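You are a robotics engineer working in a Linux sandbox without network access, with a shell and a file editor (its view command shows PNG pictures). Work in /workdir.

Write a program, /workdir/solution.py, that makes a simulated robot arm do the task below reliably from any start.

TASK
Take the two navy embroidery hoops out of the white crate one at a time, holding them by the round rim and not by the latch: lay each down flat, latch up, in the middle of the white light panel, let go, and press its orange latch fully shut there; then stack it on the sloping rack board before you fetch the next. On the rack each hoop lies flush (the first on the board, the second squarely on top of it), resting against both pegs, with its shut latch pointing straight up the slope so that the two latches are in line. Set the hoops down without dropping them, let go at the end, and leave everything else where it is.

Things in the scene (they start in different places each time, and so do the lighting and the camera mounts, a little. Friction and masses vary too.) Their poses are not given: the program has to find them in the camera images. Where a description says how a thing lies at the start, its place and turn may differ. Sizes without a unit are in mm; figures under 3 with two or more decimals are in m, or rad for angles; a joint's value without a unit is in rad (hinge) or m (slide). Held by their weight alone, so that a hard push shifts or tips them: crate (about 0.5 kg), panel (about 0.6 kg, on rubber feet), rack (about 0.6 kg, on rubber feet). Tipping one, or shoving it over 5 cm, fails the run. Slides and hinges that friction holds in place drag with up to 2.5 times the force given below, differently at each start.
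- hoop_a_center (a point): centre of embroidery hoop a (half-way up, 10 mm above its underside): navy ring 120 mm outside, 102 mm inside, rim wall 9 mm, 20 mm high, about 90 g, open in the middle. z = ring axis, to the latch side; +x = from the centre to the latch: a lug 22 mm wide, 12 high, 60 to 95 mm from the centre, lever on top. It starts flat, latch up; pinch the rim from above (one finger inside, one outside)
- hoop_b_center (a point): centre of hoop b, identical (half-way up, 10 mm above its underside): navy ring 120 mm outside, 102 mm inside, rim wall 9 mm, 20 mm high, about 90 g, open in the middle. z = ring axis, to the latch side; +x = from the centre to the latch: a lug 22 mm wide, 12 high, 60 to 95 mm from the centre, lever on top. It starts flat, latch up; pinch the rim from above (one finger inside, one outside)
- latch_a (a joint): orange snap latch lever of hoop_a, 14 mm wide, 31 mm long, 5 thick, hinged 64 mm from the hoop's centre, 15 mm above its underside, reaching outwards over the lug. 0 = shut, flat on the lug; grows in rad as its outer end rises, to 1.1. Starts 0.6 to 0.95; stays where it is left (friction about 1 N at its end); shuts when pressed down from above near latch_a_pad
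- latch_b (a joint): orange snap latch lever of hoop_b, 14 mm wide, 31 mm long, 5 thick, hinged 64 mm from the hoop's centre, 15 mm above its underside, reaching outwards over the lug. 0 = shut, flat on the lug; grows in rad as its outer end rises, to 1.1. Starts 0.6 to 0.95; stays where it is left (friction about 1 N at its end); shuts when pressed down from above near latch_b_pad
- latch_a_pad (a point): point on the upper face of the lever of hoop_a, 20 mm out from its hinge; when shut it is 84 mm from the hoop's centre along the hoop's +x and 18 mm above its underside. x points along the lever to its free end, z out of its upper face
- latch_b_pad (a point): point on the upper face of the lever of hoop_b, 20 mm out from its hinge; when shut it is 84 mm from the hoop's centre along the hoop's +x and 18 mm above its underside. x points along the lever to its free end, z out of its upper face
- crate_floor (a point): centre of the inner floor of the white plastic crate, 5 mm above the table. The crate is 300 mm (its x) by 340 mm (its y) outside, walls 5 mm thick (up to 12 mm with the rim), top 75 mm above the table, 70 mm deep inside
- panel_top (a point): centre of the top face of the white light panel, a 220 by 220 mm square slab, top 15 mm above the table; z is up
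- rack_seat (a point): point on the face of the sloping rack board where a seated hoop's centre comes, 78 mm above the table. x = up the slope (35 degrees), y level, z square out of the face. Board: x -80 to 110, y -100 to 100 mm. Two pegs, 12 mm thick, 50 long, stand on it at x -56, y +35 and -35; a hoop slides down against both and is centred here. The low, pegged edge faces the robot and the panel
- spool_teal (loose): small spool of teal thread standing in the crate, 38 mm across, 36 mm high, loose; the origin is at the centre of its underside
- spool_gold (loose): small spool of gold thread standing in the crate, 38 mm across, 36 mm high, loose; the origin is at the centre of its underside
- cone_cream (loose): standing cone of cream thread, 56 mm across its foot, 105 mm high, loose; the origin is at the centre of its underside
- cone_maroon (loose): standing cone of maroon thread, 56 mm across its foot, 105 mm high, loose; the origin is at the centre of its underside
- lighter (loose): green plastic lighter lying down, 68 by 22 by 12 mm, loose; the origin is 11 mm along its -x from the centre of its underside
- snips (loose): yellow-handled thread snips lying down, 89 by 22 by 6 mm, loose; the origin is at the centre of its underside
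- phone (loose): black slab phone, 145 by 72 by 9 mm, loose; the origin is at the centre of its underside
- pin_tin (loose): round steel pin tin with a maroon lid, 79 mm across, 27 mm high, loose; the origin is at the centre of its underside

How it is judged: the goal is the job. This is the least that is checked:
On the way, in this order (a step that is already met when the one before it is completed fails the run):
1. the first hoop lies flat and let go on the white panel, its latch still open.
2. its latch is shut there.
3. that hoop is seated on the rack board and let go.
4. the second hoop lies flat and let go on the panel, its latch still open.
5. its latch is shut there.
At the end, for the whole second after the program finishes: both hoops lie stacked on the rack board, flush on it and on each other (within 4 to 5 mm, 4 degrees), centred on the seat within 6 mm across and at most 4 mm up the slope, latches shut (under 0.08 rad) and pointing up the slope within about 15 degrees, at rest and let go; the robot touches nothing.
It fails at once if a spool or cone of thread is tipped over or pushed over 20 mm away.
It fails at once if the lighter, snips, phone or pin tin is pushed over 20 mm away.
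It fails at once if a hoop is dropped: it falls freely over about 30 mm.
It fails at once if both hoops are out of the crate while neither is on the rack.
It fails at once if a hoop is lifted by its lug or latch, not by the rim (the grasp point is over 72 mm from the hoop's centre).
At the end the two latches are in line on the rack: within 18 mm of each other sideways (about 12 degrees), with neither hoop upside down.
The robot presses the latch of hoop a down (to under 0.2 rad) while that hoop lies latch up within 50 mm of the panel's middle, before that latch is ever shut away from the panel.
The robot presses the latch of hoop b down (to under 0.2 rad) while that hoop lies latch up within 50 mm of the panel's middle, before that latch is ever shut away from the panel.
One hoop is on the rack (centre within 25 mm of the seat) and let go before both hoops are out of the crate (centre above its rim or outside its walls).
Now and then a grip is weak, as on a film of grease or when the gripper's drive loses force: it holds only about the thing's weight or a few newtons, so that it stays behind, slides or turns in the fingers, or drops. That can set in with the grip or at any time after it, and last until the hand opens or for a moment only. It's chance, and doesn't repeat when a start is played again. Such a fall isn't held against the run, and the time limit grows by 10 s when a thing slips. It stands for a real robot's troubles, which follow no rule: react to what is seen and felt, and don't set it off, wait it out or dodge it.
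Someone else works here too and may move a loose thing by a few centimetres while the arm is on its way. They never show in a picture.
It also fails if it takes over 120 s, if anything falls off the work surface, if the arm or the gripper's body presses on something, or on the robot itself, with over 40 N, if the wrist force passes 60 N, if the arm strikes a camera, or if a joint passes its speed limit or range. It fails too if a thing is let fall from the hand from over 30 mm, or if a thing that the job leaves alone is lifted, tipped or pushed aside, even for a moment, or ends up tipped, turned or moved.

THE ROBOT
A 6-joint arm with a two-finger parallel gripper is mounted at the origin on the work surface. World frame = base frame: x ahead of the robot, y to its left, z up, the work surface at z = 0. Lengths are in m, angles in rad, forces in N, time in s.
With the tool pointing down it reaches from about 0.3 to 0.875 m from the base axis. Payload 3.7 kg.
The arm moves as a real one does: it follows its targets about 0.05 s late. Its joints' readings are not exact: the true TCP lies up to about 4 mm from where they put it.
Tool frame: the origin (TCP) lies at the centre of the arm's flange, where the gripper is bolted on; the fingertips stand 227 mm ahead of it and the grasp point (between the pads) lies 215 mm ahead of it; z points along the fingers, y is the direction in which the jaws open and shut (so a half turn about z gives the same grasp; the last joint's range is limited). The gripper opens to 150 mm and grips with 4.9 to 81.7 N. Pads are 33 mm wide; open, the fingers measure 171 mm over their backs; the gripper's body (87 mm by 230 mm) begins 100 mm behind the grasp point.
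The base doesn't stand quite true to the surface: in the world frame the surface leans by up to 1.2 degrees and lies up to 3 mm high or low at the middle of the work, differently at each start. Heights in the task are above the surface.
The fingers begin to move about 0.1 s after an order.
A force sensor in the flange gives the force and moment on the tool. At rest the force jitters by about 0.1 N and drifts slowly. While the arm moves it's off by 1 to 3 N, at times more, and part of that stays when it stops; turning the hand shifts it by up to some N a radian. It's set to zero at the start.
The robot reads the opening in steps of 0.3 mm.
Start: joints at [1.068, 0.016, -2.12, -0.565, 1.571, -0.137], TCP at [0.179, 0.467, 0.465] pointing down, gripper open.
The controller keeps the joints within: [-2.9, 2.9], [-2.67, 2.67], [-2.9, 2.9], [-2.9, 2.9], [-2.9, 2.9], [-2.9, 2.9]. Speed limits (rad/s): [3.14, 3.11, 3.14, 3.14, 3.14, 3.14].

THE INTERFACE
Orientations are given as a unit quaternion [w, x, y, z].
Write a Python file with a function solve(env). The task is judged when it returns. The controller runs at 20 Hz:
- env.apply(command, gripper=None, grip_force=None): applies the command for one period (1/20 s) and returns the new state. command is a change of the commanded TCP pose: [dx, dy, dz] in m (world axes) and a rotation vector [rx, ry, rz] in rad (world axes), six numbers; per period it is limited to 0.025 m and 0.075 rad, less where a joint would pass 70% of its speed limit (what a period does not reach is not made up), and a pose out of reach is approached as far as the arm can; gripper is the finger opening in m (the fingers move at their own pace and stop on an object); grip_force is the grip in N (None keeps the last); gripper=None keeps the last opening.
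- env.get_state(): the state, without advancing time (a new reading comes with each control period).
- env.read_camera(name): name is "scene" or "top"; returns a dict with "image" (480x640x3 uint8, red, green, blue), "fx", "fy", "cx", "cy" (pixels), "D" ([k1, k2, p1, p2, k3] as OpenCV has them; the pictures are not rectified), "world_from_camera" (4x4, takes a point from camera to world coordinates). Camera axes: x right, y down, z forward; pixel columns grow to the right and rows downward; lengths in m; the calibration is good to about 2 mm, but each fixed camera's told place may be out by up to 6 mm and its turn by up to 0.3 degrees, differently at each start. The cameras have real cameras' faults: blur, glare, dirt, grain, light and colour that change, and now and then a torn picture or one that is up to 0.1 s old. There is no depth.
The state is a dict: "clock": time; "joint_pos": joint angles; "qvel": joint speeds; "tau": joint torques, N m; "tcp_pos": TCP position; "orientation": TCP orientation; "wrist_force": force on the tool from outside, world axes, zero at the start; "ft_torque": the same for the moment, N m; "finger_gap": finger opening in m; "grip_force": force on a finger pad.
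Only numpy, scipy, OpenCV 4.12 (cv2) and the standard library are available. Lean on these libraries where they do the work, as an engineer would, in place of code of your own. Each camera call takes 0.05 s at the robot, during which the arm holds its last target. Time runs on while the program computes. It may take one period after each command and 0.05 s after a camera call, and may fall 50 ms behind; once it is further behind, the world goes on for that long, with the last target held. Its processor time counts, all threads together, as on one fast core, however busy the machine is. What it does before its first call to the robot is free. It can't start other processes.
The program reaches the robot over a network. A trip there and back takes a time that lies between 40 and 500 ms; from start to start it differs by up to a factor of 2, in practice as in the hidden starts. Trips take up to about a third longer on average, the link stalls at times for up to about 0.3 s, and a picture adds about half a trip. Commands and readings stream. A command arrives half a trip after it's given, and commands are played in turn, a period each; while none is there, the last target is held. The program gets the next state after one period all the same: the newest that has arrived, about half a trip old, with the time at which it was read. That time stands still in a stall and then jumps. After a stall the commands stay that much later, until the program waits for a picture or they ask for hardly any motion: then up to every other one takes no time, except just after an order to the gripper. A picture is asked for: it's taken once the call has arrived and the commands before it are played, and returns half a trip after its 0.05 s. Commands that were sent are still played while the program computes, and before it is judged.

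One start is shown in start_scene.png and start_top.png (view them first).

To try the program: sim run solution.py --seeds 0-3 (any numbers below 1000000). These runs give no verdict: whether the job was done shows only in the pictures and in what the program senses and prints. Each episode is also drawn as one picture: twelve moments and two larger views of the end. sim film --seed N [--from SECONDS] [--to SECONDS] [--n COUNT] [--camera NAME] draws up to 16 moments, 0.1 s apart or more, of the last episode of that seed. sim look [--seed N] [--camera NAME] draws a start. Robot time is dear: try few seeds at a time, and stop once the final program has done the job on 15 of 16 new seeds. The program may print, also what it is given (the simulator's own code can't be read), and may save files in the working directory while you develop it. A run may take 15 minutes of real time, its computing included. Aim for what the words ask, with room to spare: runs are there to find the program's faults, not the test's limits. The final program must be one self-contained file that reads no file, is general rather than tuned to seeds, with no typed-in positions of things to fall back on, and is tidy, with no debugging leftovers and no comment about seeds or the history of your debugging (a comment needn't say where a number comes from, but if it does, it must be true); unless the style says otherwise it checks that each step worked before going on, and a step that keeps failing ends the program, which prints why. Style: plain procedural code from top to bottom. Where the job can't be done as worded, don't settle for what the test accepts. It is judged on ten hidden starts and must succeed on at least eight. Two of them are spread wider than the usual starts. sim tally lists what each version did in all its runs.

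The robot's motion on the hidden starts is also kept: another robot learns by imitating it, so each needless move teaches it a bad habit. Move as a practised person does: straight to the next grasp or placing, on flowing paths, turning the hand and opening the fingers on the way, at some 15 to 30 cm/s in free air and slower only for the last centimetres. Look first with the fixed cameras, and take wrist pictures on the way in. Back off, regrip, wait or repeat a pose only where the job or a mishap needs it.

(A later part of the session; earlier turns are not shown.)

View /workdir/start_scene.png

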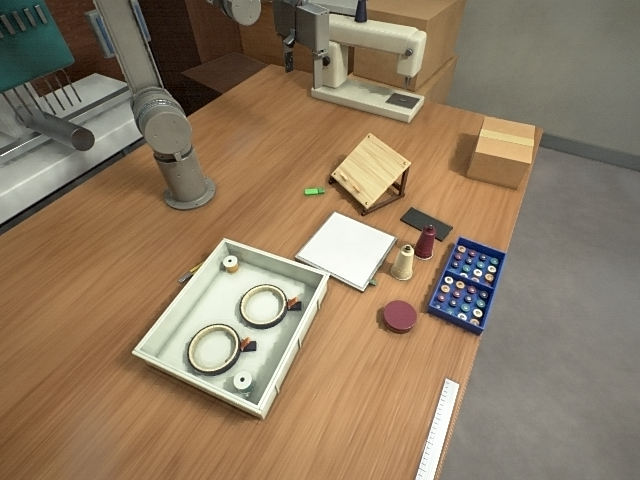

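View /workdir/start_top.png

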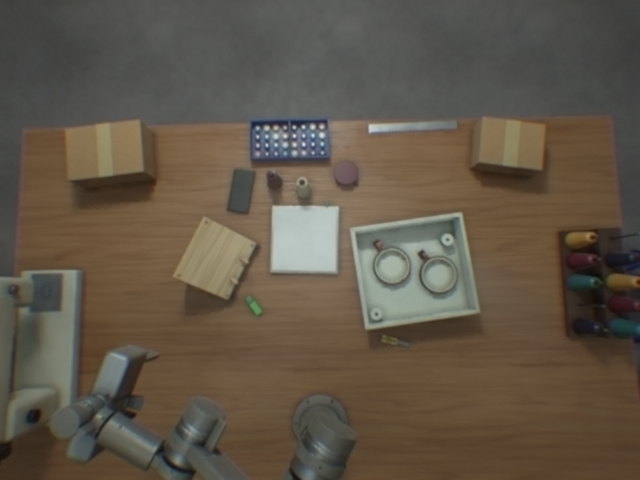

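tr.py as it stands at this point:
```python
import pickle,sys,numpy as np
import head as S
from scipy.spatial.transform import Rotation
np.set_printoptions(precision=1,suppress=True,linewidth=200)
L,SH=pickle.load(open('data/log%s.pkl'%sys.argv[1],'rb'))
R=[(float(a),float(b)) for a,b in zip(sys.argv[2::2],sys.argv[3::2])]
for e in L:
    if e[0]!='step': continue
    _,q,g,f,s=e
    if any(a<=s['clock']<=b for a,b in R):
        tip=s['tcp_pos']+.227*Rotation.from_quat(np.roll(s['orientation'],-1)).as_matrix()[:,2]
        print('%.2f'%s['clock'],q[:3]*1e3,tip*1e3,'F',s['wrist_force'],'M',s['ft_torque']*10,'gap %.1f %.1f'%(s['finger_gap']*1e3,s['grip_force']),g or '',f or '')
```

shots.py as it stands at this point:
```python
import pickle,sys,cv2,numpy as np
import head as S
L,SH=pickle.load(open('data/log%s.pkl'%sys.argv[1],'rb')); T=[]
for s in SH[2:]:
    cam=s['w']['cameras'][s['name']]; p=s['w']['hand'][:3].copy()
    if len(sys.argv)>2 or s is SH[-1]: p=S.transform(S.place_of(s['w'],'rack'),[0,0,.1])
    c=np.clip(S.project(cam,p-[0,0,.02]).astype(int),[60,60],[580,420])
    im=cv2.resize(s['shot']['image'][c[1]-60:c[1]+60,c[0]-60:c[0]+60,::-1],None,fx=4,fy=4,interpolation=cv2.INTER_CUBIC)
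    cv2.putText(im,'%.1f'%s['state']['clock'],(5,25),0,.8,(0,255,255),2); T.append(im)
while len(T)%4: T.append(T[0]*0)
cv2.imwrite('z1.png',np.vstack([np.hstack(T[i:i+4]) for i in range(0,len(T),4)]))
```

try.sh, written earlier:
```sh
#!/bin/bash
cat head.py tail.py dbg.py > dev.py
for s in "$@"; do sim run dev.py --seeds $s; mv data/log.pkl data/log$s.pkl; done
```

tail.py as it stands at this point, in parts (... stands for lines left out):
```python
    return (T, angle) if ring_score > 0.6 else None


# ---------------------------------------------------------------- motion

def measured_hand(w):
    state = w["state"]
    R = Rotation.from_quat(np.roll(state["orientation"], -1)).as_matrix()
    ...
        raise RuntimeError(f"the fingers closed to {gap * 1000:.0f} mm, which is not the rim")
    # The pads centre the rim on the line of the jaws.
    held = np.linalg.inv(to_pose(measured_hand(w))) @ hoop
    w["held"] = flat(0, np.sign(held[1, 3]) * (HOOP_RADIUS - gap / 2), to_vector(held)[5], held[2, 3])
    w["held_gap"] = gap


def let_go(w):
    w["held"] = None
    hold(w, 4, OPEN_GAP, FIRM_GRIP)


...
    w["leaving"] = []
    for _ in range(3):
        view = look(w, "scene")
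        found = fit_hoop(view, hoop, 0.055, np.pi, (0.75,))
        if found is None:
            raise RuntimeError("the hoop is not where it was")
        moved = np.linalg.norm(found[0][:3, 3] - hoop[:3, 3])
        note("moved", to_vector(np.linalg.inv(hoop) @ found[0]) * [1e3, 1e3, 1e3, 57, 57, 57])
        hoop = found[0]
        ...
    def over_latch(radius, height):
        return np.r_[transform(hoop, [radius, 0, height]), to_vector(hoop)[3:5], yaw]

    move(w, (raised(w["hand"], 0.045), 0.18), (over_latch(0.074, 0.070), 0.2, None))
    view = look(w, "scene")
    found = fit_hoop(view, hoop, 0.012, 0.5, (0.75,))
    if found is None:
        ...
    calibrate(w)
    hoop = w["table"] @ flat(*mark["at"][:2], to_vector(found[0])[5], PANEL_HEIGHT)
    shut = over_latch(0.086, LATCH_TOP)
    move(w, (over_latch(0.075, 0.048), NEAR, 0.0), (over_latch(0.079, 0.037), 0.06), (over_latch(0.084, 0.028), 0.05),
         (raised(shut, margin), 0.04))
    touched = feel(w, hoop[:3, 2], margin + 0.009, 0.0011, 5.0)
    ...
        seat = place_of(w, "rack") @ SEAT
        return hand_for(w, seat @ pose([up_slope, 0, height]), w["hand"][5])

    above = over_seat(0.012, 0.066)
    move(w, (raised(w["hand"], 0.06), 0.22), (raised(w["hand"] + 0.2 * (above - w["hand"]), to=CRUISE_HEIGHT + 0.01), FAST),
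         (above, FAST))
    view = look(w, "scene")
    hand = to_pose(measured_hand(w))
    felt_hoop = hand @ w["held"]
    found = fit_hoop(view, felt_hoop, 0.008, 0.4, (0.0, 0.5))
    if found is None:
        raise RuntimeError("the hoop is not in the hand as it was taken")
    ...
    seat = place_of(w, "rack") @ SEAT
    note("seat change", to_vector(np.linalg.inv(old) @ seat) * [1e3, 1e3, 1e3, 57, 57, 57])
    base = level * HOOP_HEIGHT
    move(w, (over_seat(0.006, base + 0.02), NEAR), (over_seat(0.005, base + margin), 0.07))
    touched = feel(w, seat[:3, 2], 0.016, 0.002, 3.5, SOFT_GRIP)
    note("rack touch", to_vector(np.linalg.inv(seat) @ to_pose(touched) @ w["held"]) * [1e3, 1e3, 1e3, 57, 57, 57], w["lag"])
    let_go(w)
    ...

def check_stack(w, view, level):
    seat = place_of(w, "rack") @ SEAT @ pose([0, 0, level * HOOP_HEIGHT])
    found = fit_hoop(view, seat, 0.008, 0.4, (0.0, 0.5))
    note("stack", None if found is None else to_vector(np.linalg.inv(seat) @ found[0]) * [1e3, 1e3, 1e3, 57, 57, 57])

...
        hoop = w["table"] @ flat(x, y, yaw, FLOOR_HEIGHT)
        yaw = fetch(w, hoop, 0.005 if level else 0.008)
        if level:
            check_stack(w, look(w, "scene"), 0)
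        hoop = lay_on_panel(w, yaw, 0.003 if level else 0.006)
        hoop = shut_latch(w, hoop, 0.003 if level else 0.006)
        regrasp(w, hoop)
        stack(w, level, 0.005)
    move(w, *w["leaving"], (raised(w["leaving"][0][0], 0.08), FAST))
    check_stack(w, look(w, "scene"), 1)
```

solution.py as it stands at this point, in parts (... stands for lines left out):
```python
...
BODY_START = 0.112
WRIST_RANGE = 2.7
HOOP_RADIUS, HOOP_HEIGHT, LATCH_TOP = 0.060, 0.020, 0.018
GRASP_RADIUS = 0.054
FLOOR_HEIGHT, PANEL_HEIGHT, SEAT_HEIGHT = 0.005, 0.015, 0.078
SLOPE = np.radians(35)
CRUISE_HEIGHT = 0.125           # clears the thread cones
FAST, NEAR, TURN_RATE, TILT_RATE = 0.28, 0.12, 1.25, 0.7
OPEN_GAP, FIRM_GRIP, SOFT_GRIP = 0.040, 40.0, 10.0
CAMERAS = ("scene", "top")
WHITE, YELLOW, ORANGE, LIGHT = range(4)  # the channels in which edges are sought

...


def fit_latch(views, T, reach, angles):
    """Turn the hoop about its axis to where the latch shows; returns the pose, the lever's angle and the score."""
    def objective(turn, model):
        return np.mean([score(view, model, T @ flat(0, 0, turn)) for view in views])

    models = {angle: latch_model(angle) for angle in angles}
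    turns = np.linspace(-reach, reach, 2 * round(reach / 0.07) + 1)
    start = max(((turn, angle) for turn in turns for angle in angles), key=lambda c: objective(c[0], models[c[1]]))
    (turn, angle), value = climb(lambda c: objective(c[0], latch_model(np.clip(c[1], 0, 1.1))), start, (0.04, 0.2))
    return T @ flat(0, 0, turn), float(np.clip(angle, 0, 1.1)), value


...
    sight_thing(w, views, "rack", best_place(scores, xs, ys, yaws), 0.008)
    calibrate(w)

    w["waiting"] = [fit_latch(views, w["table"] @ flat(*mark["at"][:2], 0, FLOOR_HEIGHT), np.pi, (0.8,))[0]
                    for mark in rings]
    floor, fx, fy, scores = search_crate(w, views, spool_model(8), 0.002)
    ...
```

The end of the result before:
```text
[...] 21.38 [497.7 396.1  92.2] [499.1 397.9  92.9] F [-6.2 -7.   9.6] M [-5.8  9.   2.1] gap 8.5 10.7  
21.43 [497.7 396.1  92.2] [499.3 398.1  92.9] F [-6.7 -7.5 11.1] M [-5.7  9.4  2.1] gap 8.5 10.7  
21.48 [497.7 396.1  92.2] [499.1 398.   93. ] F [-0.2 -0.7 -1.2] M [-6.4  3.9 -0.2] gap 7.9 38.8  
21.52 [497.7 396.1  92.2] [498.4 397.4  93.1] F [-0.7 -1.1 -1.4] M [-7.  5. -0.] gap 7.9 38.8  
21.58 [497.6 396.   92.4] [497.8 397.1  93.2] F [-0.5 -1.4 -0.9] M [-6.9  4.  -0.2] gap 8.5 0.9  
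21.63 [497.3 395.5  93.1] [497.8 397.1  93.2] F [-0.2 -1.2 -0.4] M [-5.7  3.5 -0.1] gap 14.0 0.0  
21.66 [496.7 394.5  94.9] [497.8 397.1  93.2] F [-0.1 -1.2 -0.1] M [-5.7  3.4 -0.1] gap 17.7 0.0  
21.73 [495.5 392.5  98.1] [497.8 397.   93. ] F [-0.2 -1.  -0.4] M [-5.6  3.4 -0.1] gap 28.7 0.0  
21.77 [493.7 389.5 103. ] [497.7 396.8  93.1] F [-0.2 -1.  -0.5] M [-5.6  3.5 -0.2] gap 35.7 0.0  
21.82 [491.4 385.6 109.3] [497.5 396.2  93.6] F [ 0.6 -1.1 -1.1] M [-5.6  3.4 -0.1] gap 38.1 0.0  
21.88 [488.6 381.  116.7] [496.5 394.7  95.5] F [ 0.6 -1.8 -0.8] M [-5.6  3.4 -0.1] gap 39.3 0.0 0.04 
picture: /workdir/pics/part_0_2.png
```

View /workdir/pics/part_0_2.png

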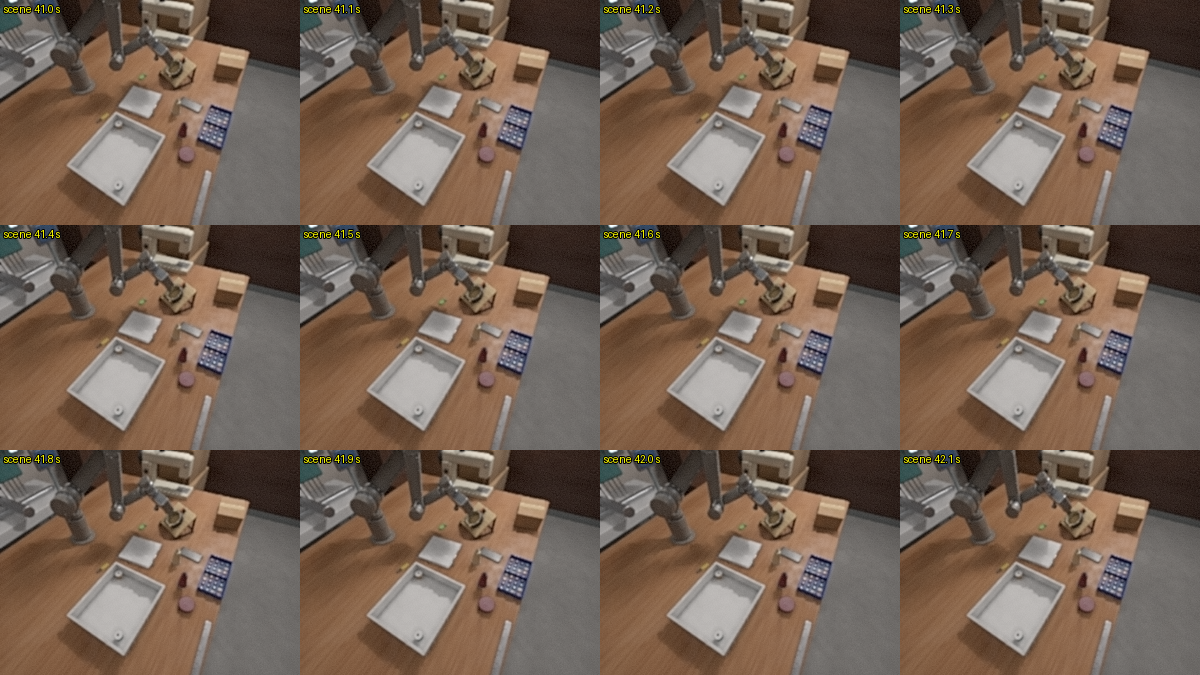

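```bash
cd /workdir; python3 - <<'E'
h=open('head.py').read()
h=h.replace("GRASP_RADIUS = 0.054","GRASP_RADIUS = 0.0555").replace("0.040, 40.0, 10.0","0.040, 40.0, 7.0")
h=h.replace('''    """Turn the hoop about its axis to where the latch shows; returns the pose, the lever's angle and the score."""''','''    """Turn the hoop about its axis to where the latch shows; returns the pose, the lever's angle and the score.

    The lever's angle is sought within the span of `angles`.
    """
    low, high = min(angles), max(angles)
''')
h=h.replace("latch_model(np.clip(c[1], 0, 1.1))","latch_model(np.clip(c[1], low, high))").replace("float(np.clip(angle, 0, 1.1))","float(np.clip(angle, low, high))").replace("np.pi, (0.8,))","np.pi, OPEN)")
h=h.replace('CAMERAS = (','OPEN, SHUT, EITHER = (0.6, 0.95), (0.0,), (0.0, 0.5, 0.95)  # lever angles to look for\nCAMERAS = (')
open('head.py','w').write(h)
t=open('tail.py').read()
t=t.replace("(0.75,))","OPEN)").replace("felt_hoop, 0.008, 0.4, (0.0, 0.5))","felt_hoop, 0.008, 0.4, EITHER)").replace("seat, 0.008, 0.4, (0.0, 0.5))","seat, 0.016, 0.4, SHUT)")
t=t.replace('''

# ---------------------------------------------------------------- motion''','''

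def refresh(w, view, name):
    """See whether the crate, the panel or the rack has been moved, and follow it if so."""
    before = place_of(w, name)
    xs, ys = around([0, 0], 0.06, 0.005)
    yaws = np.radians(np.arange(-16, 17, 4))
    model = MODELS[name](24)
    found = before @ flat(*best_place(search([view], MODELS[name](6), before, xs, ys, yaws), xs, ys, yaws))
    found, value = fit_outline(view, model, found, 0.004)
    change = to_vector(np.linalg.inv(before) @ found)
    staying = fit_outline(view, model, before, 0.0)[1] if np.linalg.norm(change[:2]) > 0.005 else 0
    note("refresh", name, change[[0, 1, 5]] * [1e3, 1e3, 57], value, staying)
    if (np.linalg.norm(change[:2]) > 0.005 or abs(change[5]) > 0.05) and value > max(0.9, staying + 0.15):
        x, y, _, _, _, yaw = to_vector(np.linalg.inv(w["table"]) @ found, w["things"][name][1])
        sight_thing(w, [view], name, (x, y, yaw), 0.0)
        calibrate(w)
        note("MOVED", name)


# ---------------------------------------------------------------- motion''')
t=t.replace('''        found = fit_hoop(view, hoop, 0.055''','''        for name in MODELS:
            refresh(w, view, name)
        found = fit_hoop(view, hoop, 0.055''')
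t=t.replace("hold(w, 4, OPEN_GAP, FIRM_GRIP)","hold(w, 4, OPEN_GAP)").replace("(HOOP_RADIUS - gap / 2)","(GRASP_RADIUS - (gap - 0.008) / 2)")
t=t.replace("(over_latch(0.074, 0.070), 0.2, None))\n    view = look(w, \"scene\")","(over_latch(0.074, 0.072), 0.2, 0.0))\n    view = look(w, \"scene\")\n    refresh(w, view, \"panel\")")
t=t.replace("NEAR, 0.0), (over_latch(0.079","NEAR), (over_latch(0.079")
t=t.replace('''    above = over_seat(0.012, 0.066)''','''    above = over_seat(0.012, 0.072)''').replace('''    hand = to_pose(measured_hand(w))
    felt_hoop''','''    refresh(w, view, "rack")
    hand = to_pose(measured_hand(w))
    felt_hoop''')
t=t.replace("(over_seat(0.006, base + 0.02), NEAR), (over_seat(0.005, base + margin), 0.07)","(over_seat(0.012, base + 0.02), NEAR), (over_seat(0.012, base + margin), 0.07)")
t=t.replace("0.016, 0.002, 3.5, SOFT_GRIP","0.016, 0.0012, 3.0, SOFT_GRIP").replace("stack(w, level, 0.005)","stack(w, level, 0.004)")
t=t.replace('''        if level:
            check_stack(w, look(w, "scene"), 0)
''','').replace('''        moved = np.linalg''','''        if not w["waiting"]:
            check_stack(w, view, 0)
        moved = np.linalg''')
open('tail.py','w').write(t)
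E
./try.sh 0 4 11
```

```text
seed 0: ran (42.44 s, 0.93 s of it while the program computed)
  peaks (forces smoothed over 0.04 s; joint_speed as a share of its limit): {'wrist_N': 20.1, 'joint_speed': 0.5}
  printed:
      0.68 table [1.78 0.81 0.3 ]
      0.68 plan [ 50.    86.63 -60.81] -1 0.030
      4.93 refresh panel [ 0.56  0.7  -0.01] 2.257 0
      4.93 refresh crate [ 0.34 -3.08 -0.21] 1.956 0
      4.93 refresh rack [ 1.65  3.18 -0.95] 1.842 0
      4.93 fit_hoop 1.597 0.579 0.950
      4.93 moved [-0.46  0.08  0.   -0.    0.    1.52]
      6.60 gap 10.370 37.972
     11.11 panel touch -0.698 6.000
     12.69 refresh panel [0.49 0.8  0.01] 2.153 0
     12.69 fit_hoop 0.913 1.218 0.950
     12.69 panel look [-1.83 -0.03  0.    0.    0.   -1.37]
     14.82 press 4.760 5.414
     14.82 depth 3.392
     14.82 table [6.32 0.74 0.32]
     16.88 gap 8.845 39.440
     19.25 refresh rack [2.55 5.82 0.23] 1.623 1.609
     19.25 fit_hoop 1.568 0.752 0.274
     19.25 rack look [ 1.42 -4.03  0.   -0.    0.   -5.64]
     19.25 seat change [-1.04  1.1   0.91  0.02 -0.   -0.01]
     22.69 rack touch [12.87 -0.28 -2.32 -0.05 -0.09 -0.01] 6.005
     22.90 plan [220.   111.36 -95.54] 1 0.086
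     26.92 refresh panel [0.33 1.01 0.14] 2.288 0
     26.92 refresh crate [-0.02 -2.31 -0.13] 2.073 0
     26.92 refresh rack [ 3.11  4.71 -1.33] 1.746 1.746
     26.92 fit_hoop 1.851 0.724 0.600
     26.92 fit_hoop 1.101 1.216 0.000
     26.92 stack [ 1.77  0.31  0.   -0.    0.    4.57]
     26.92 moved [-0.34 -1.49  0.    0.    0.    1.04]
     28.73 gap 10.980 42.977
     33.56 panel touch -0.119 8.941
     35.55 refresh panel [0.22 1.12 0.1 ] 2.229 0
     35.55 fit_hoop 0.940 1.132 0.950
     35.55 panel look [-0.63  2.8   0.    0.   -0.   -4.78]
     38.21 press 0.082 5.558
     38.21 depth 3.779
     38.21 table [6.49 0.65 0.31]
     40.28 gap 8.540 37.805
    Traceback (most recent call last):
      File "/workdir/dev.py", line 761, in solve
        try: _solve(_Env(env))
             ~~~~~~^^^^^^^^^^^
      File "/workdir/dev.py", line 741, in solve
        stack(w, level, 0.004)
        ~~~~~^^^^^^^^^^^^^^^^^
      File "/workdir/dev.py", line 690, in stack
        move(w, (raised(w["hand"], 0.06), 0.22), (raised(w["hand"] + 0.2 * (above - w["hand"]), to=CRUISE_HEIGHT + 0.01), FAST),
        ~~~~^^^^^^^^^^^^^^^^^^^^^^^^^^^^^^^^^^^^^^^^^^^^^^^^^^^^^^^^^^^^^^^^^^^^^^^^^^^^^^^^^^^^^^^^^^^^^^^^^^^^^^^^^^^^^^^^^^^^
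      File "/workdir/dev.py", line 496, in move
        step(w, np.r_[transform(to_pose(q), -pivot), q[3:]], orders.get(i))
        ~~~~^^^^^^^^^^^^^^^^^^^^^^^^^^^^^^^^^^^^^^^^^^^^^^^^^^^^^^^^^^^^^^^
      File "/workdir/dev.py", line 477, in step
        raise RuntimeError("the hoop slipped in the fingers")
    RuntimeError: the hoop slipped in the fingers
seed 0 drawn, picture: /workdir/pics/film_24_0.png
1 run
seed 4: ran (49.73 s, 1.1 s of it while the program computed)
  peaks (forces smoothed over 0.04 s; joint_speed as a share of its limit): {'wrist_N': 21.15, 'joint_speed': 0.61}
  printed:
      0.82 table [1.05 0.25 0.01]
      0.82 plan [ 70.   121.38 -76.92] -1 0.025
      5.14 refresh panel [-0.09 -4.79  0.27] 1.590 0
      5.14 refresh crate [ 1.16 -2.74 -0.41] 1.462 0
      5.14 refresh rack [-0.13  1.34  0.09] 2.257 0
      5.14 fit_hoop 1.641 1.309 0.841
      5.14 moved [-0.46 -0.13 -0.   -0.    0.    0.42]
      6.89 gap 9.455 41.689
     11.59 panel touch -2.544 7.107
     13.34 refresh panel [ 0.    2.45 -0.09] 1.430 0
     13.34 fit_hoop 1.368 1.101 0.950
     13.34 panel look [-3.93  7.31  0.   -0.    0.    2.74]
     16.24 press 2.761 7.002
     16.24 depth 2.605
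     16.24 table [ 4.57 -0.08  0.07]
     18.32 gap 8.540 36.281
     20.49 refresh rack [0.64 1.76 0.26] 1.910 0
     20.49 fit_hoop 1.436 1.006 0.066
     20.49 rack look [-2.09  0.07 -0.   -0.   -0.    0.74]
     20.49 seat change [ 0.93  0.17 -0.54  0.03  0.   -0.02]
     23.72 rack touch [12.54 -0.12 -1.42 -0.03 -0.08  0.01] 6.616
     23.93 plan [220.   113.43 -98.98] 1 0.045
     27.57 refresh panel [-0.34  3.14  0.02] 1.465 0
     27.57 refresh crate [ 1.36 -1.92 -0.25] 1.612 0
     27.57 refresh rack [ 1.73  1.66 -0.17] 2.198 0
     27.57 fit_hoop 1.346 0.920 0.950
     27.57 fit_hoop 0.968 1.134 0.000
     27.57 stack [ 0.76 -0.49  0.   -0.    0.   -2.28]
     27.57 moved [-6.39 -3.57  0.   -0.    0.    1.45]
     29.34 gap 10.980 42.376
     33.71 panel touch -1.077 7.460
     35.88 refresh panel [-0.24  3.01  0.05] 1.434 0
     35.88 fit_hoop 1.438 1.106 0.950
     35.88 panel look [ 1.23  2.54  0.   -0.   -0.   -7.13]
     38.97 press -0.262 6.854
     38.97 depth 4.742
     38.97 table [ 4.6  -0.13  0.11]
     41.12 gap 9.150 38.981
     43.27 refresh rack [1.64 1.6  0.23] 1.866 0
     43.27 fit_hoop 1.270 0.977 0.016
     43.27 rack look [-0.99 -1.33  0.    0.   -0.    3.81]
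     43.27 seat change [ 0.17  0.31 -0.05  0.02  0.   -0.01]
     46.44 rack touch [12.56 -0.15 18.32 -0.04 -0.08  0.01] 7.000
     48.21 fit_hoop 0.861 1.007 0.000
     48.21 stack [ 0.96 -0.33  0.    0.   -0.   -3.01]
seed 4 drawn, picture: /workdir/pics/film_25_4.png
1 run
seed 11: ran (57.97 s, 1.06 s of it while the program computed)
  peaks (forces smoothed over 0.04 s; joint_speed as a share of its limit): {'wrist_N': 19.89, 'joint_speed': 0.4}
  printed:
      0.79 table [-0.32 -0.14 -0.02]
      0.79 plan [ 270.   -138.98  199.7 ] 1 0.062
      5.57 refresh panel [ 0.83 -1.09 -0.06] 1.878 0
      5.57 refresh crate [-0.06 -1.46  0.27] 2.188 0
      5.57 refresh rack [-0.74 -0.08  0.3 ] 1.885 0
      5.57 fit_hoop 1.501 1.234 0.719
      5.57 moved [ 0.55 -0.7   0.   -0.    0.    0.48]
      7.33 gap 10.065 41.670
     13.56 panel touch 0.075 7.968
     15.45 refresh panel [0.9  0.31 0.31] 1.885 0
     15.45 fit_hoop 1.606 0.998 0.950
     15.45 panel look [-8.04  4.77  0.    0.    0.   -2.55]
     19.18 press 0.684 7.150
     19.18 depth 8.698
     19.18 table [-0.04 -0.11 -0.06]
     21.27 gap 7.930 37.177
     24.14 refresh rack [-0.09 -0.56  0.11] 1.505 0
     24.14 fit_hoop 1.525 1.278 0.000
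     24.14 rack look [-3.04  0.68  0.    0.   -0.    0.56]
     24.14 seat change [ 1.55 -0.12 -0.38  0.08  0.01 -0.06]
     28.74 rack touch [13.1  -0.09 -5.64 -0.03 -0.13  0.01] 6.902
     28.94 plan [100.   -22.46  93.17] -1 0.041
     33.11 refresh panel [ 1.12 -1.3   0.38] 1.946 0
     33.11 refresh crate [ 0.13 -1.55  0.19] 2.257 0
     33.11 refresh rack [ 1.15 -0.22  0.16] 1.825 0
     33.11 fit_hoop 1.127 1.343 0.911
     33.11 fit_hoop 1.187 1.220 0.000
     33.11 stack [ 0.56 -1.78  0.    0.    0.   -2.49]
     33.11 moved [ 2.68  6.47  0.   -0.    0.   -0.15]
     34.86 gap 10.980 37.983
     39.38 panel touch -0.363 7.729
     41.35 refresh panel [1.11 0.19 0.06] 1.908 0
     41.35 fit_hoop 1.607 1.165 0.950
     41.35 panel look [-0.94  0.93 -0.    0.   -0.   -2.56]
     44.41 press 0.072 7.047
     44.41 depth 5.540
     44.41 table [ 0.07 -0.06  0.08]
     46.61 gap 9.150 42.633
     49.50 refresh rack [ 1.33 -0.28  0.32] 1.438 0
     49.50 fit_hoop 1.410 1.248 0.017
     49.50 rack look [-1.2  -1.2   0.    0.   -0.    4.58]
     49.50 seat change [ 0.26  0.2   0.15  0.04 -0.   -0.02]
     54.61 rack touch [13.1  -0.13 13.65 -0.04 -0.13  0.01] 7.412
     56.43 fit_hoop 0.895 0.872 0.000
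     56.43 stack [ 1.17 -3.91  0.   -0.   -0.   -1.3 ]
seed 11 drawn, picture: /workdir/pics/film_26_11.png
1 run
```

View /workdir/pics/film_24_0.png

```bash
cd /workdir; python3 tr.py 0 40.0 43; python3 tr.py 11 26 29.3 | awk 'NR%2'; python3 shots.py 11; cp z1.png z2.png; python3 shots.py 0
```

View /workdir/z1.png

View /workdir/z2.png

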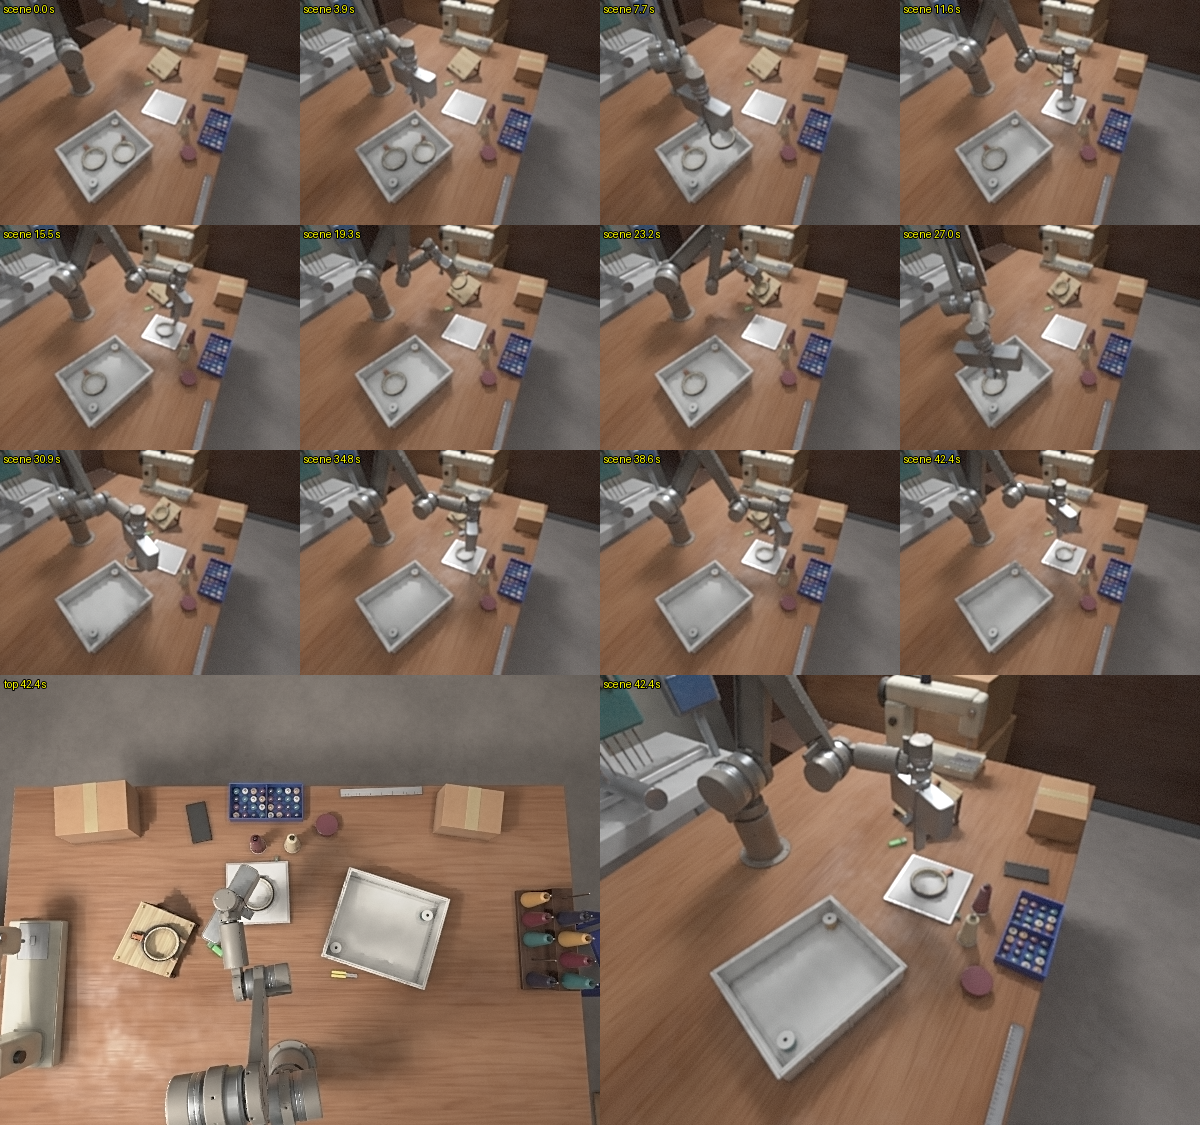

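```text
40.02 [535.9 141.8  27. ] [536.2 142.5  27.9] F [ 0.7  0.5 -0.2] M [-0.1 -0.3 -0.1] gap 38.1 0.0  
40.09 [535.9 141.8  27. ] [536.3 142.4  27.9] F [ 0.6  0.5 -0.3] M [ 0.  -0.3 -0. ] gap 29.0 0.0  
40.14 [535.9 141.8  27. ] [536.3 142.4  27.9] F [ 0.8  0.3 -0.1] M [ 0.  -0.2 -0. ] gap 20.7 0.0  
40.18 [535.9 141.8  27. ] [536.3 142.4  27.9] F [ 0.9  0.6 -0.3] M [ 0.  -0.4 -0. ] gap 13.7 0.0  
40.23 [535.9 141.8  27. ] [536.4 142.3  28. ] F [ 1.8  1.8 -0.3] M [ 2.3 -1.7  0.2] gap 8.5 38.0  
40.28 [535.9 141.8  27. ] [536.4 142.2  28. ] F [ 0.6  0.6 -0. ] M [ 0.5 -0.2  0.2] gap 8.5 37.8  
40.34 [535.9 141.8  27. ] [536.4 142.2  28. ] F [ 0.7  0.2 -0.5] M [ 0.2 -0.8  0.2] gap 8.5 37.8  
40.38 [535.9 141.8  27.2] [536.3 142.3  28. ] F [0.4 1.7 0.2] M [ 2.8 -0.4  1.6] gap 7.9 42.8  
40.44 [535.9 141.8  28.2] [536.4 142.2  28. ] F [ 0.8 -0.1 -0.2] M [-0.7 -1.3 -0.2] gap 8.5 5.7  
40.49 [535.9 141.8  30.6] [536.4 142.1  28. ] F [ 0.9  0.2 -0.2] M [-0.6 -1.3 -0. ] gap 8.8 2.2  
40.53 [535.9 141.8  35. ] [536.4 142.1  28. ] F [ 0.9  0.2 -0.1] M [-0.6 -1.5 -0.1] gap 8.8 1.9  
40.58 [535.9 141.8  41.6] [536.4 142.1  28. ] F [ 0.9  0.2 -0.1] M [-0.5 -1.4 -0.1] gap 8.8 1.9  
40.64 [535.9 141.9  50.2] [536.4 142.1  28. ] F [ 0.8  0.3 -0.4] M [-0.5 -1.2 -0.1] gap 8.8 1.8  
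40.69 [535.5 142.5  60. ] [536.  142.1  28.3] F [ 1.1  0.2 -0.5] M [ 0.1 -1.5 -0. ] gap 8.8 1.9  
40.73 [534.5 143.9  70.4] [535.1 142.   29.3] F [ 0.5 -0.3 -1.4] M [-0.2 -1.2  0.1] gap 8.8 1.9  
40.80 [532.5 146.9  80.5] [534.2 141.9  34.4] F [ 0.7  0.5 -1.9] M [ 0.1 -1.2 -0.1] gap 8.8 1.9  
40.83 [529.3 151.6  90.1] [534.1 141.8  37.6] F [ 0.7 -0.  -2.2] M [-0.5 -1.3 -0.1] gap 8.5 1.9  
40.89 [524.9 158.1  99.2] [534.1 141.9  48.8] F [ 0.7 -0.1 -1.4] M [-0.3 -0.4 -0. ] gap 3.0 0.0  
26.03 [422.7 431.1  91.2] [422.8 431.   93.2] F [-1.4 -3.  -1.7] M [-6.4  4.   0. ] gap 8.5 7.9  
26.12 [422.8 431.3  90.9] [422.8 431.1  92.8] F [-1.9 -2.8 -1.7] M [-6.4  4.   0.1] gap 8.5 7.9  
26.23 [422.9 431.5  90.6] [422.9 431.3  92.5] F [-2.3 -3.  -1.7] M [-6.3  4.1  0. ] gap 8.5 7.9  
26.33 [423.  431.6  90.3] [423.  431.5  92.2] F [-2.3 -3.3 -1.8] M [-6.4  4.   0. ] gap 8.5 7.9  
26.43 [423.1 431.8  90. ] [423.1 431.6  91.9] F [-1.9 -2.9 -2. ] M [-6.4  4.1  0. ] gap 8.5 7.9  
26.53 [423.2 432.   89.7] [423.2 431.8  91.6] F [-1.9 -2.8 -2.2] M [-6.5  4.2  0.2] gap 8.5 7.9  
26.64 [423.3 432.1  89.4] [423.3 432.   91.3] F [-2.  -2.7 -2.1] M [-6.5  4.   0.1] gap 8.5 7.9  
26.71 [423.4 432.3  89.2] [423.4 432.1  91.1] F [-1.9 -2.7 -2.5] M [-6.5  4.1  0.1] gap 8.5 7.9  
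26.82 [423.5 432.5  88.9] [423.5 432.3  90.8] F [-1.6 -2.4 -2.3] M [-6.4  4.1 -0. ] gap 8.5 7.9  
26.92 [423.6 432.7  88.6] [423.6 432.5  90.5] F [-1.6 -2.6 -2.6] M [-6.5  4.1 -0. ] gap 8.5 7.9  
27.04 [423.7 432.8  88.3] [423.7 432.7  90.2] F [-1.7 -2.6 -2.4] M [-6.6  4.1  0.1] gap 8.5 7.9  
27.13 [423.8 433.   88. ] [423.8 432.8  89.9] F [-1.6 -2.9 -2.3] M [-6.5  4.   0.1] gap 8.5 7.9  
27.24 [423.9 433.2  87.7] [423.9 433.   89.6] F [-1.3 -2.8 -2.3] M [-6.6  4.1  0. ] gap 8.5 7.9  
27.32 [424.  433.4  87.5] [424.  433.2  89.3] F [-1.5 -2.6 -2.2] M [-6.6  4.1 -0. ] gap 8.5 7.9  
27.43 [424.1 433.5  87.2] [424.1 433.4  89. ] F [-1.3 -2.3 -2.3] M [-6.6  4.1 -0. ] gap 8.5 7.9  
27.54 [424.2 433.7  86.9] [424.2 433.6  88.7] F [-1.2 -2.6 -2.8] M [-6.4  4.   0. ] gap 8.5 7.9  
27.64 [424.3 433.9  86.6] [424.3 433.7  88.4] F [-1.5 -3.3 -2.4] M [-6.5  4.1  0. ] gap 8.5 7.9  
27.73 [424.4 434.1  86.3] [424.4 433.9  88.2] F [-1.2 -3.1 -2.7] M [-6.5  4.1 -0. ] gap 8.5 7.9  
27.84 [424.5 434.2  86. ] [424.5 434.1  87.9] F [-1.6 -3.3 -2.5] M [-6.5  4.1  0.1] gap 8.5 7.9  
27.93 [424.6 434.4  85.7] [424.6 434.2  87.6] F [-1.5 -2.7 -2.2] M [-6.4  4.1  0. ] gap 8.5 7.9  
28.04 [424.7 434.6  85.5] [424.6 434.4  87.3] F [-1.7 -2.7 -2.3] M [-6.4  4.  -0. ] gap 8.5 7.9  
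28.12 [424.8 434.8  85.2] [424.7 434.6  87. ] F [-1.3 -2.5 -1.9] M [-6.5  4.1 -0. ] gap 8.5 7.9  
28.23 [424.9 434.9  84.9] [424.8 434.8  86.7] F [-1.7 -2.4 -1.9] M [-6.5  4.   0. ] gap 8.5 7.9  
28.34 [425.  435.1  84.6] [425.  435.   86.5] F [-1.9 -2.2 -1.7] M [-6.4  4.  -0. ] gap 8.5 7.9  
28.43 [425.1 435.3  84.3] [425.1 435.1  86.2] F [-2.3 -2.5 -1.5] M [-6.3  3.9  0. ] gap 8.5 8.0  
28.52 [425.2 435.4  84. ] [425.1 435.3  86. ] F [-2.6 -2.2 -1.2] M [-6.2  3.7 -0. ] gap 8.5 8.0  
28.64 [425.3 435.6  83.7] [425.3 435.5  85.7] F [-3.  -2.9 -0.9] M [-6.3  3.8  0. ] gap 8.5 7.9  
28.74 [425.4 435.8  83.5] [425.4 435.6  85.8] F [-4.7 -5.5  2.8] M [-7.1  5.6  0.4] gap 8.5 7.9  
28.79 [424.8 434.8  85.1] [425.5 435.8  85.7] F [-5.3 -5.8  3.9] M [-6.6  5.6  0.5] gap 8.5 8.0  
28.94 [424.8 434.8  85.1] [425.8 436.2  85.7] F [-5.3 -7.1  5.9] M [-5.7  5.1  0.4] gap 8.5 8.0  
29.02 [424.7 434.7  85.2] [426.  436.4  85.7] F [-5.7 -7.5  7.2] M [-5.1  5.1  0.5] gap 8.5 7.9  
29.13 [423.9 433.2  87.8] [425.2 435.8  85.9] F [-2.  -2.6 -1.8] M [-6.5  3.6 -0.2] gap 8.5 7.9  
29.22 [421.1 428.2  96. ] [424.9 435.7  85.8] F [-2.2 -2.3 -1.2] M [-5.7  3.1  0.1] gap 13.4 0.0
```

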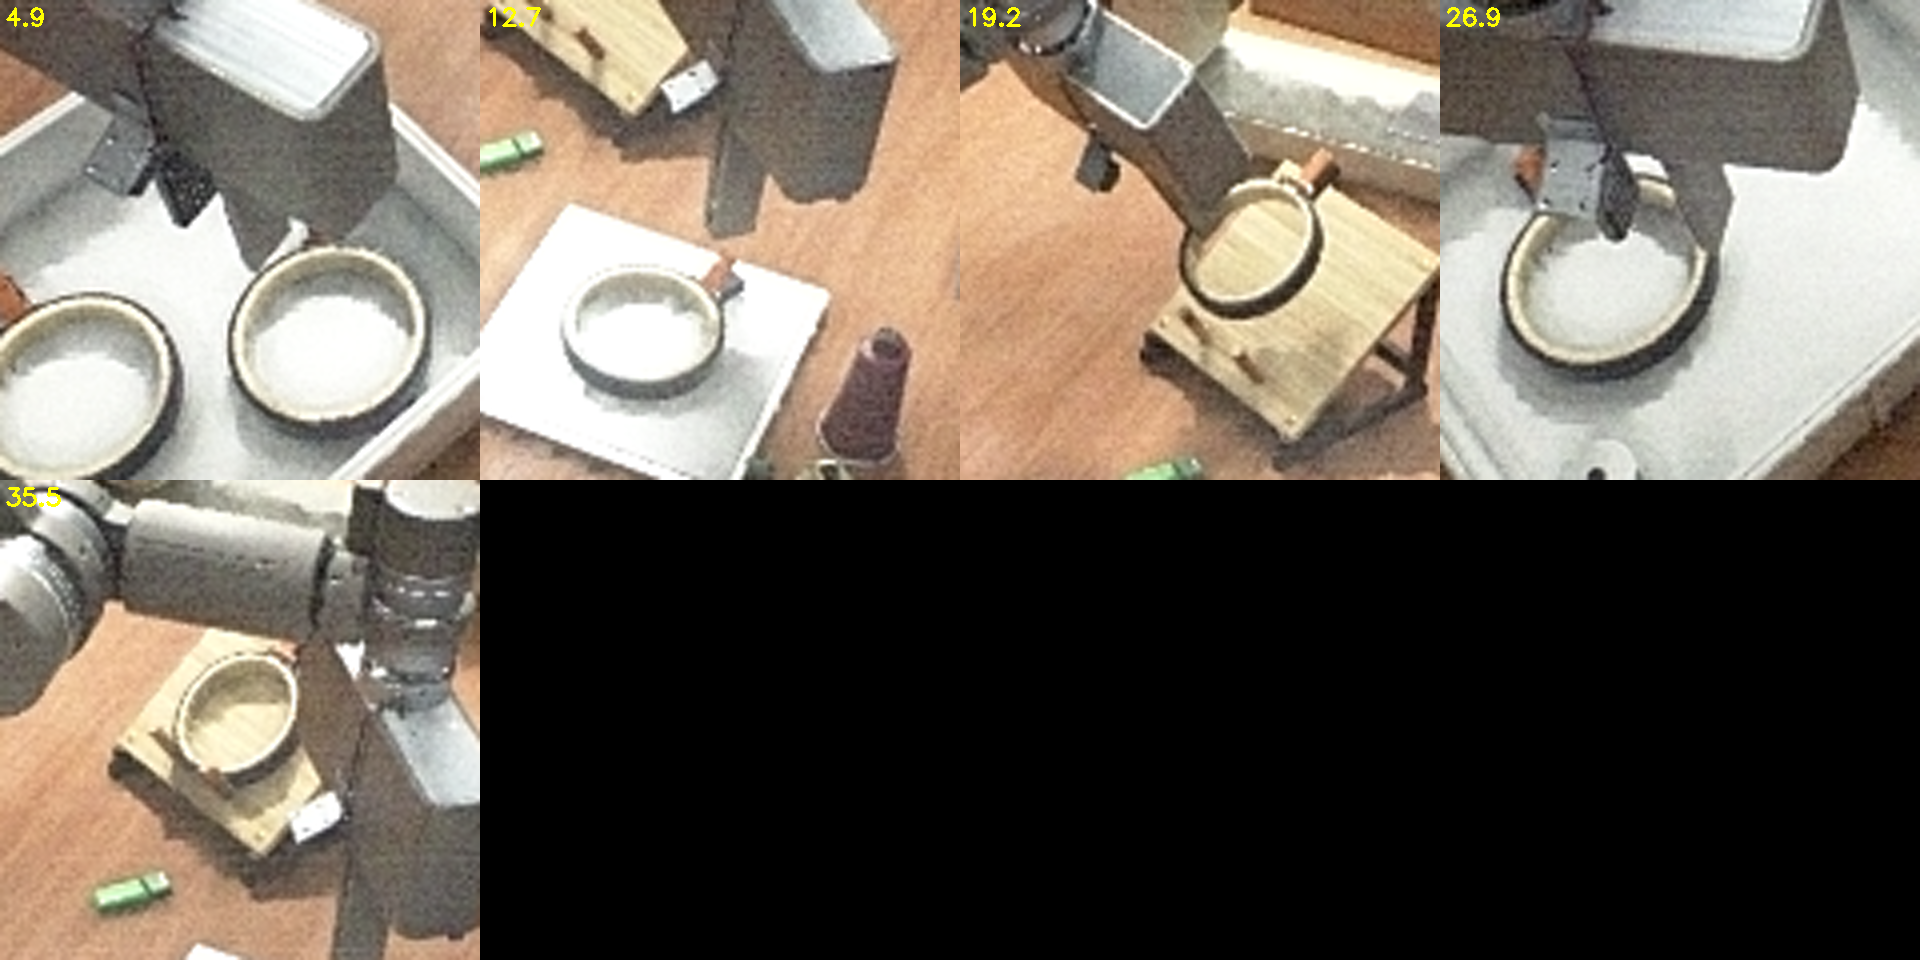

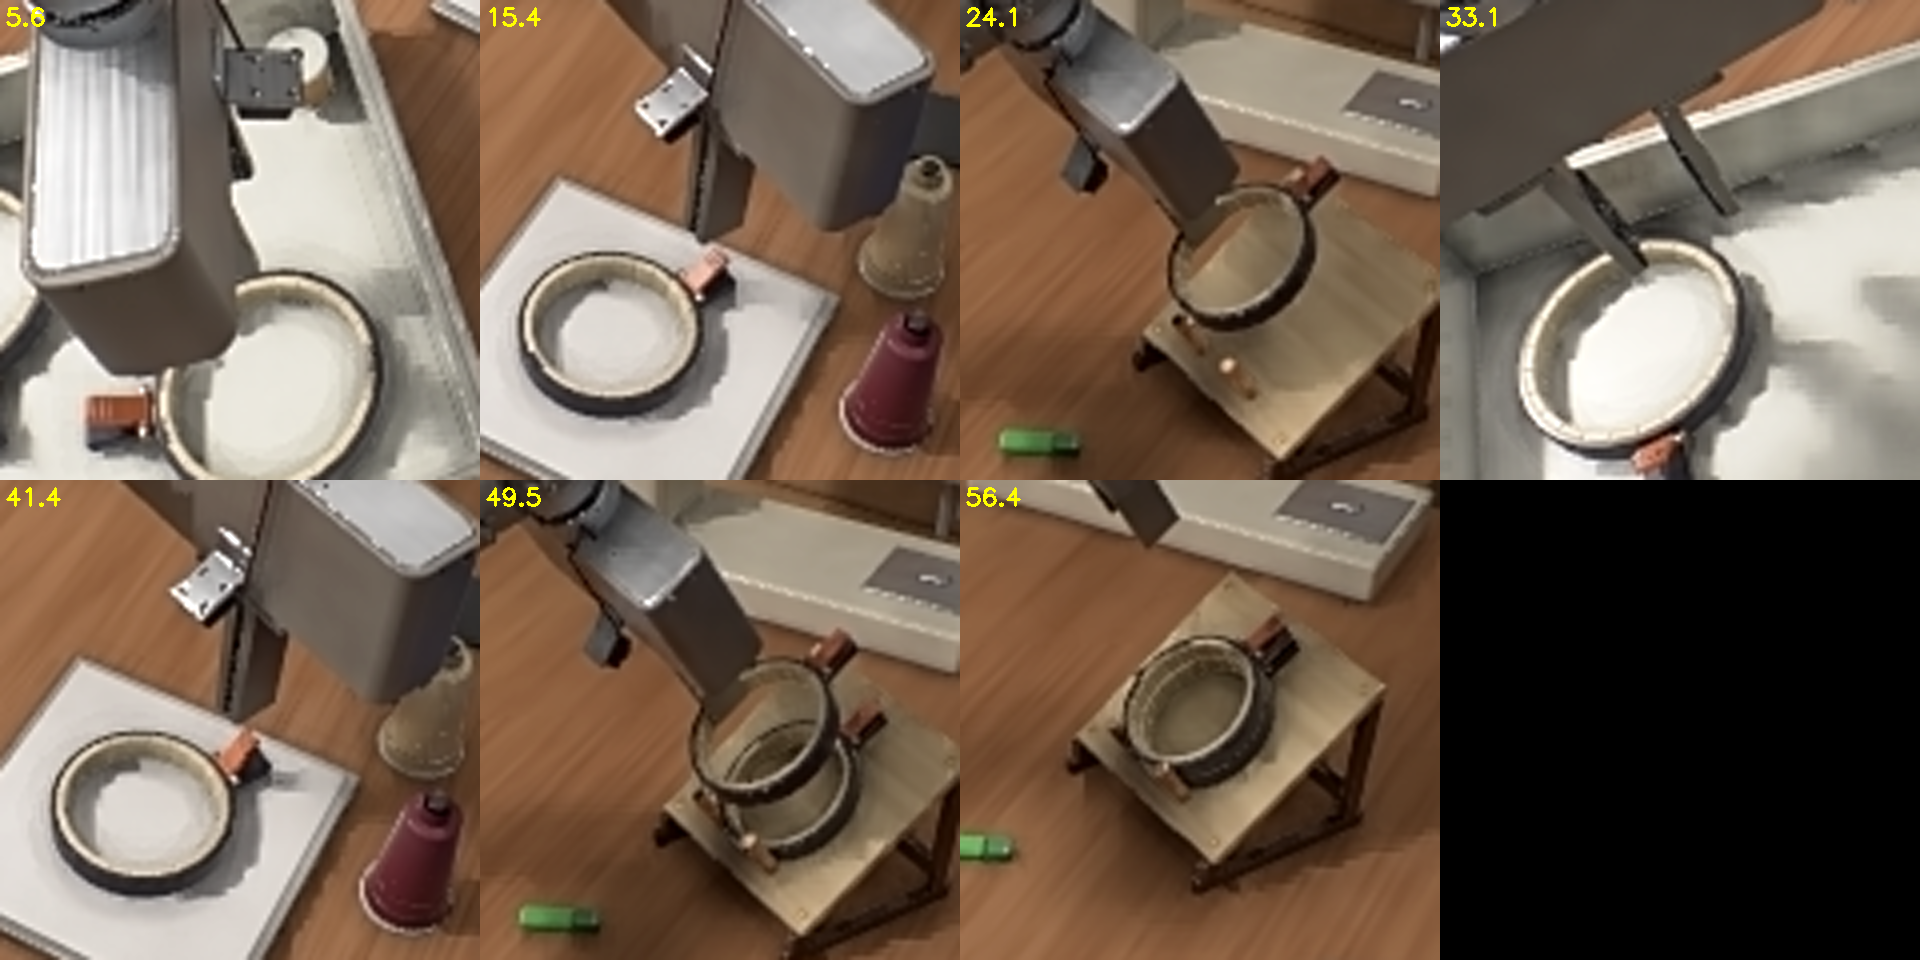

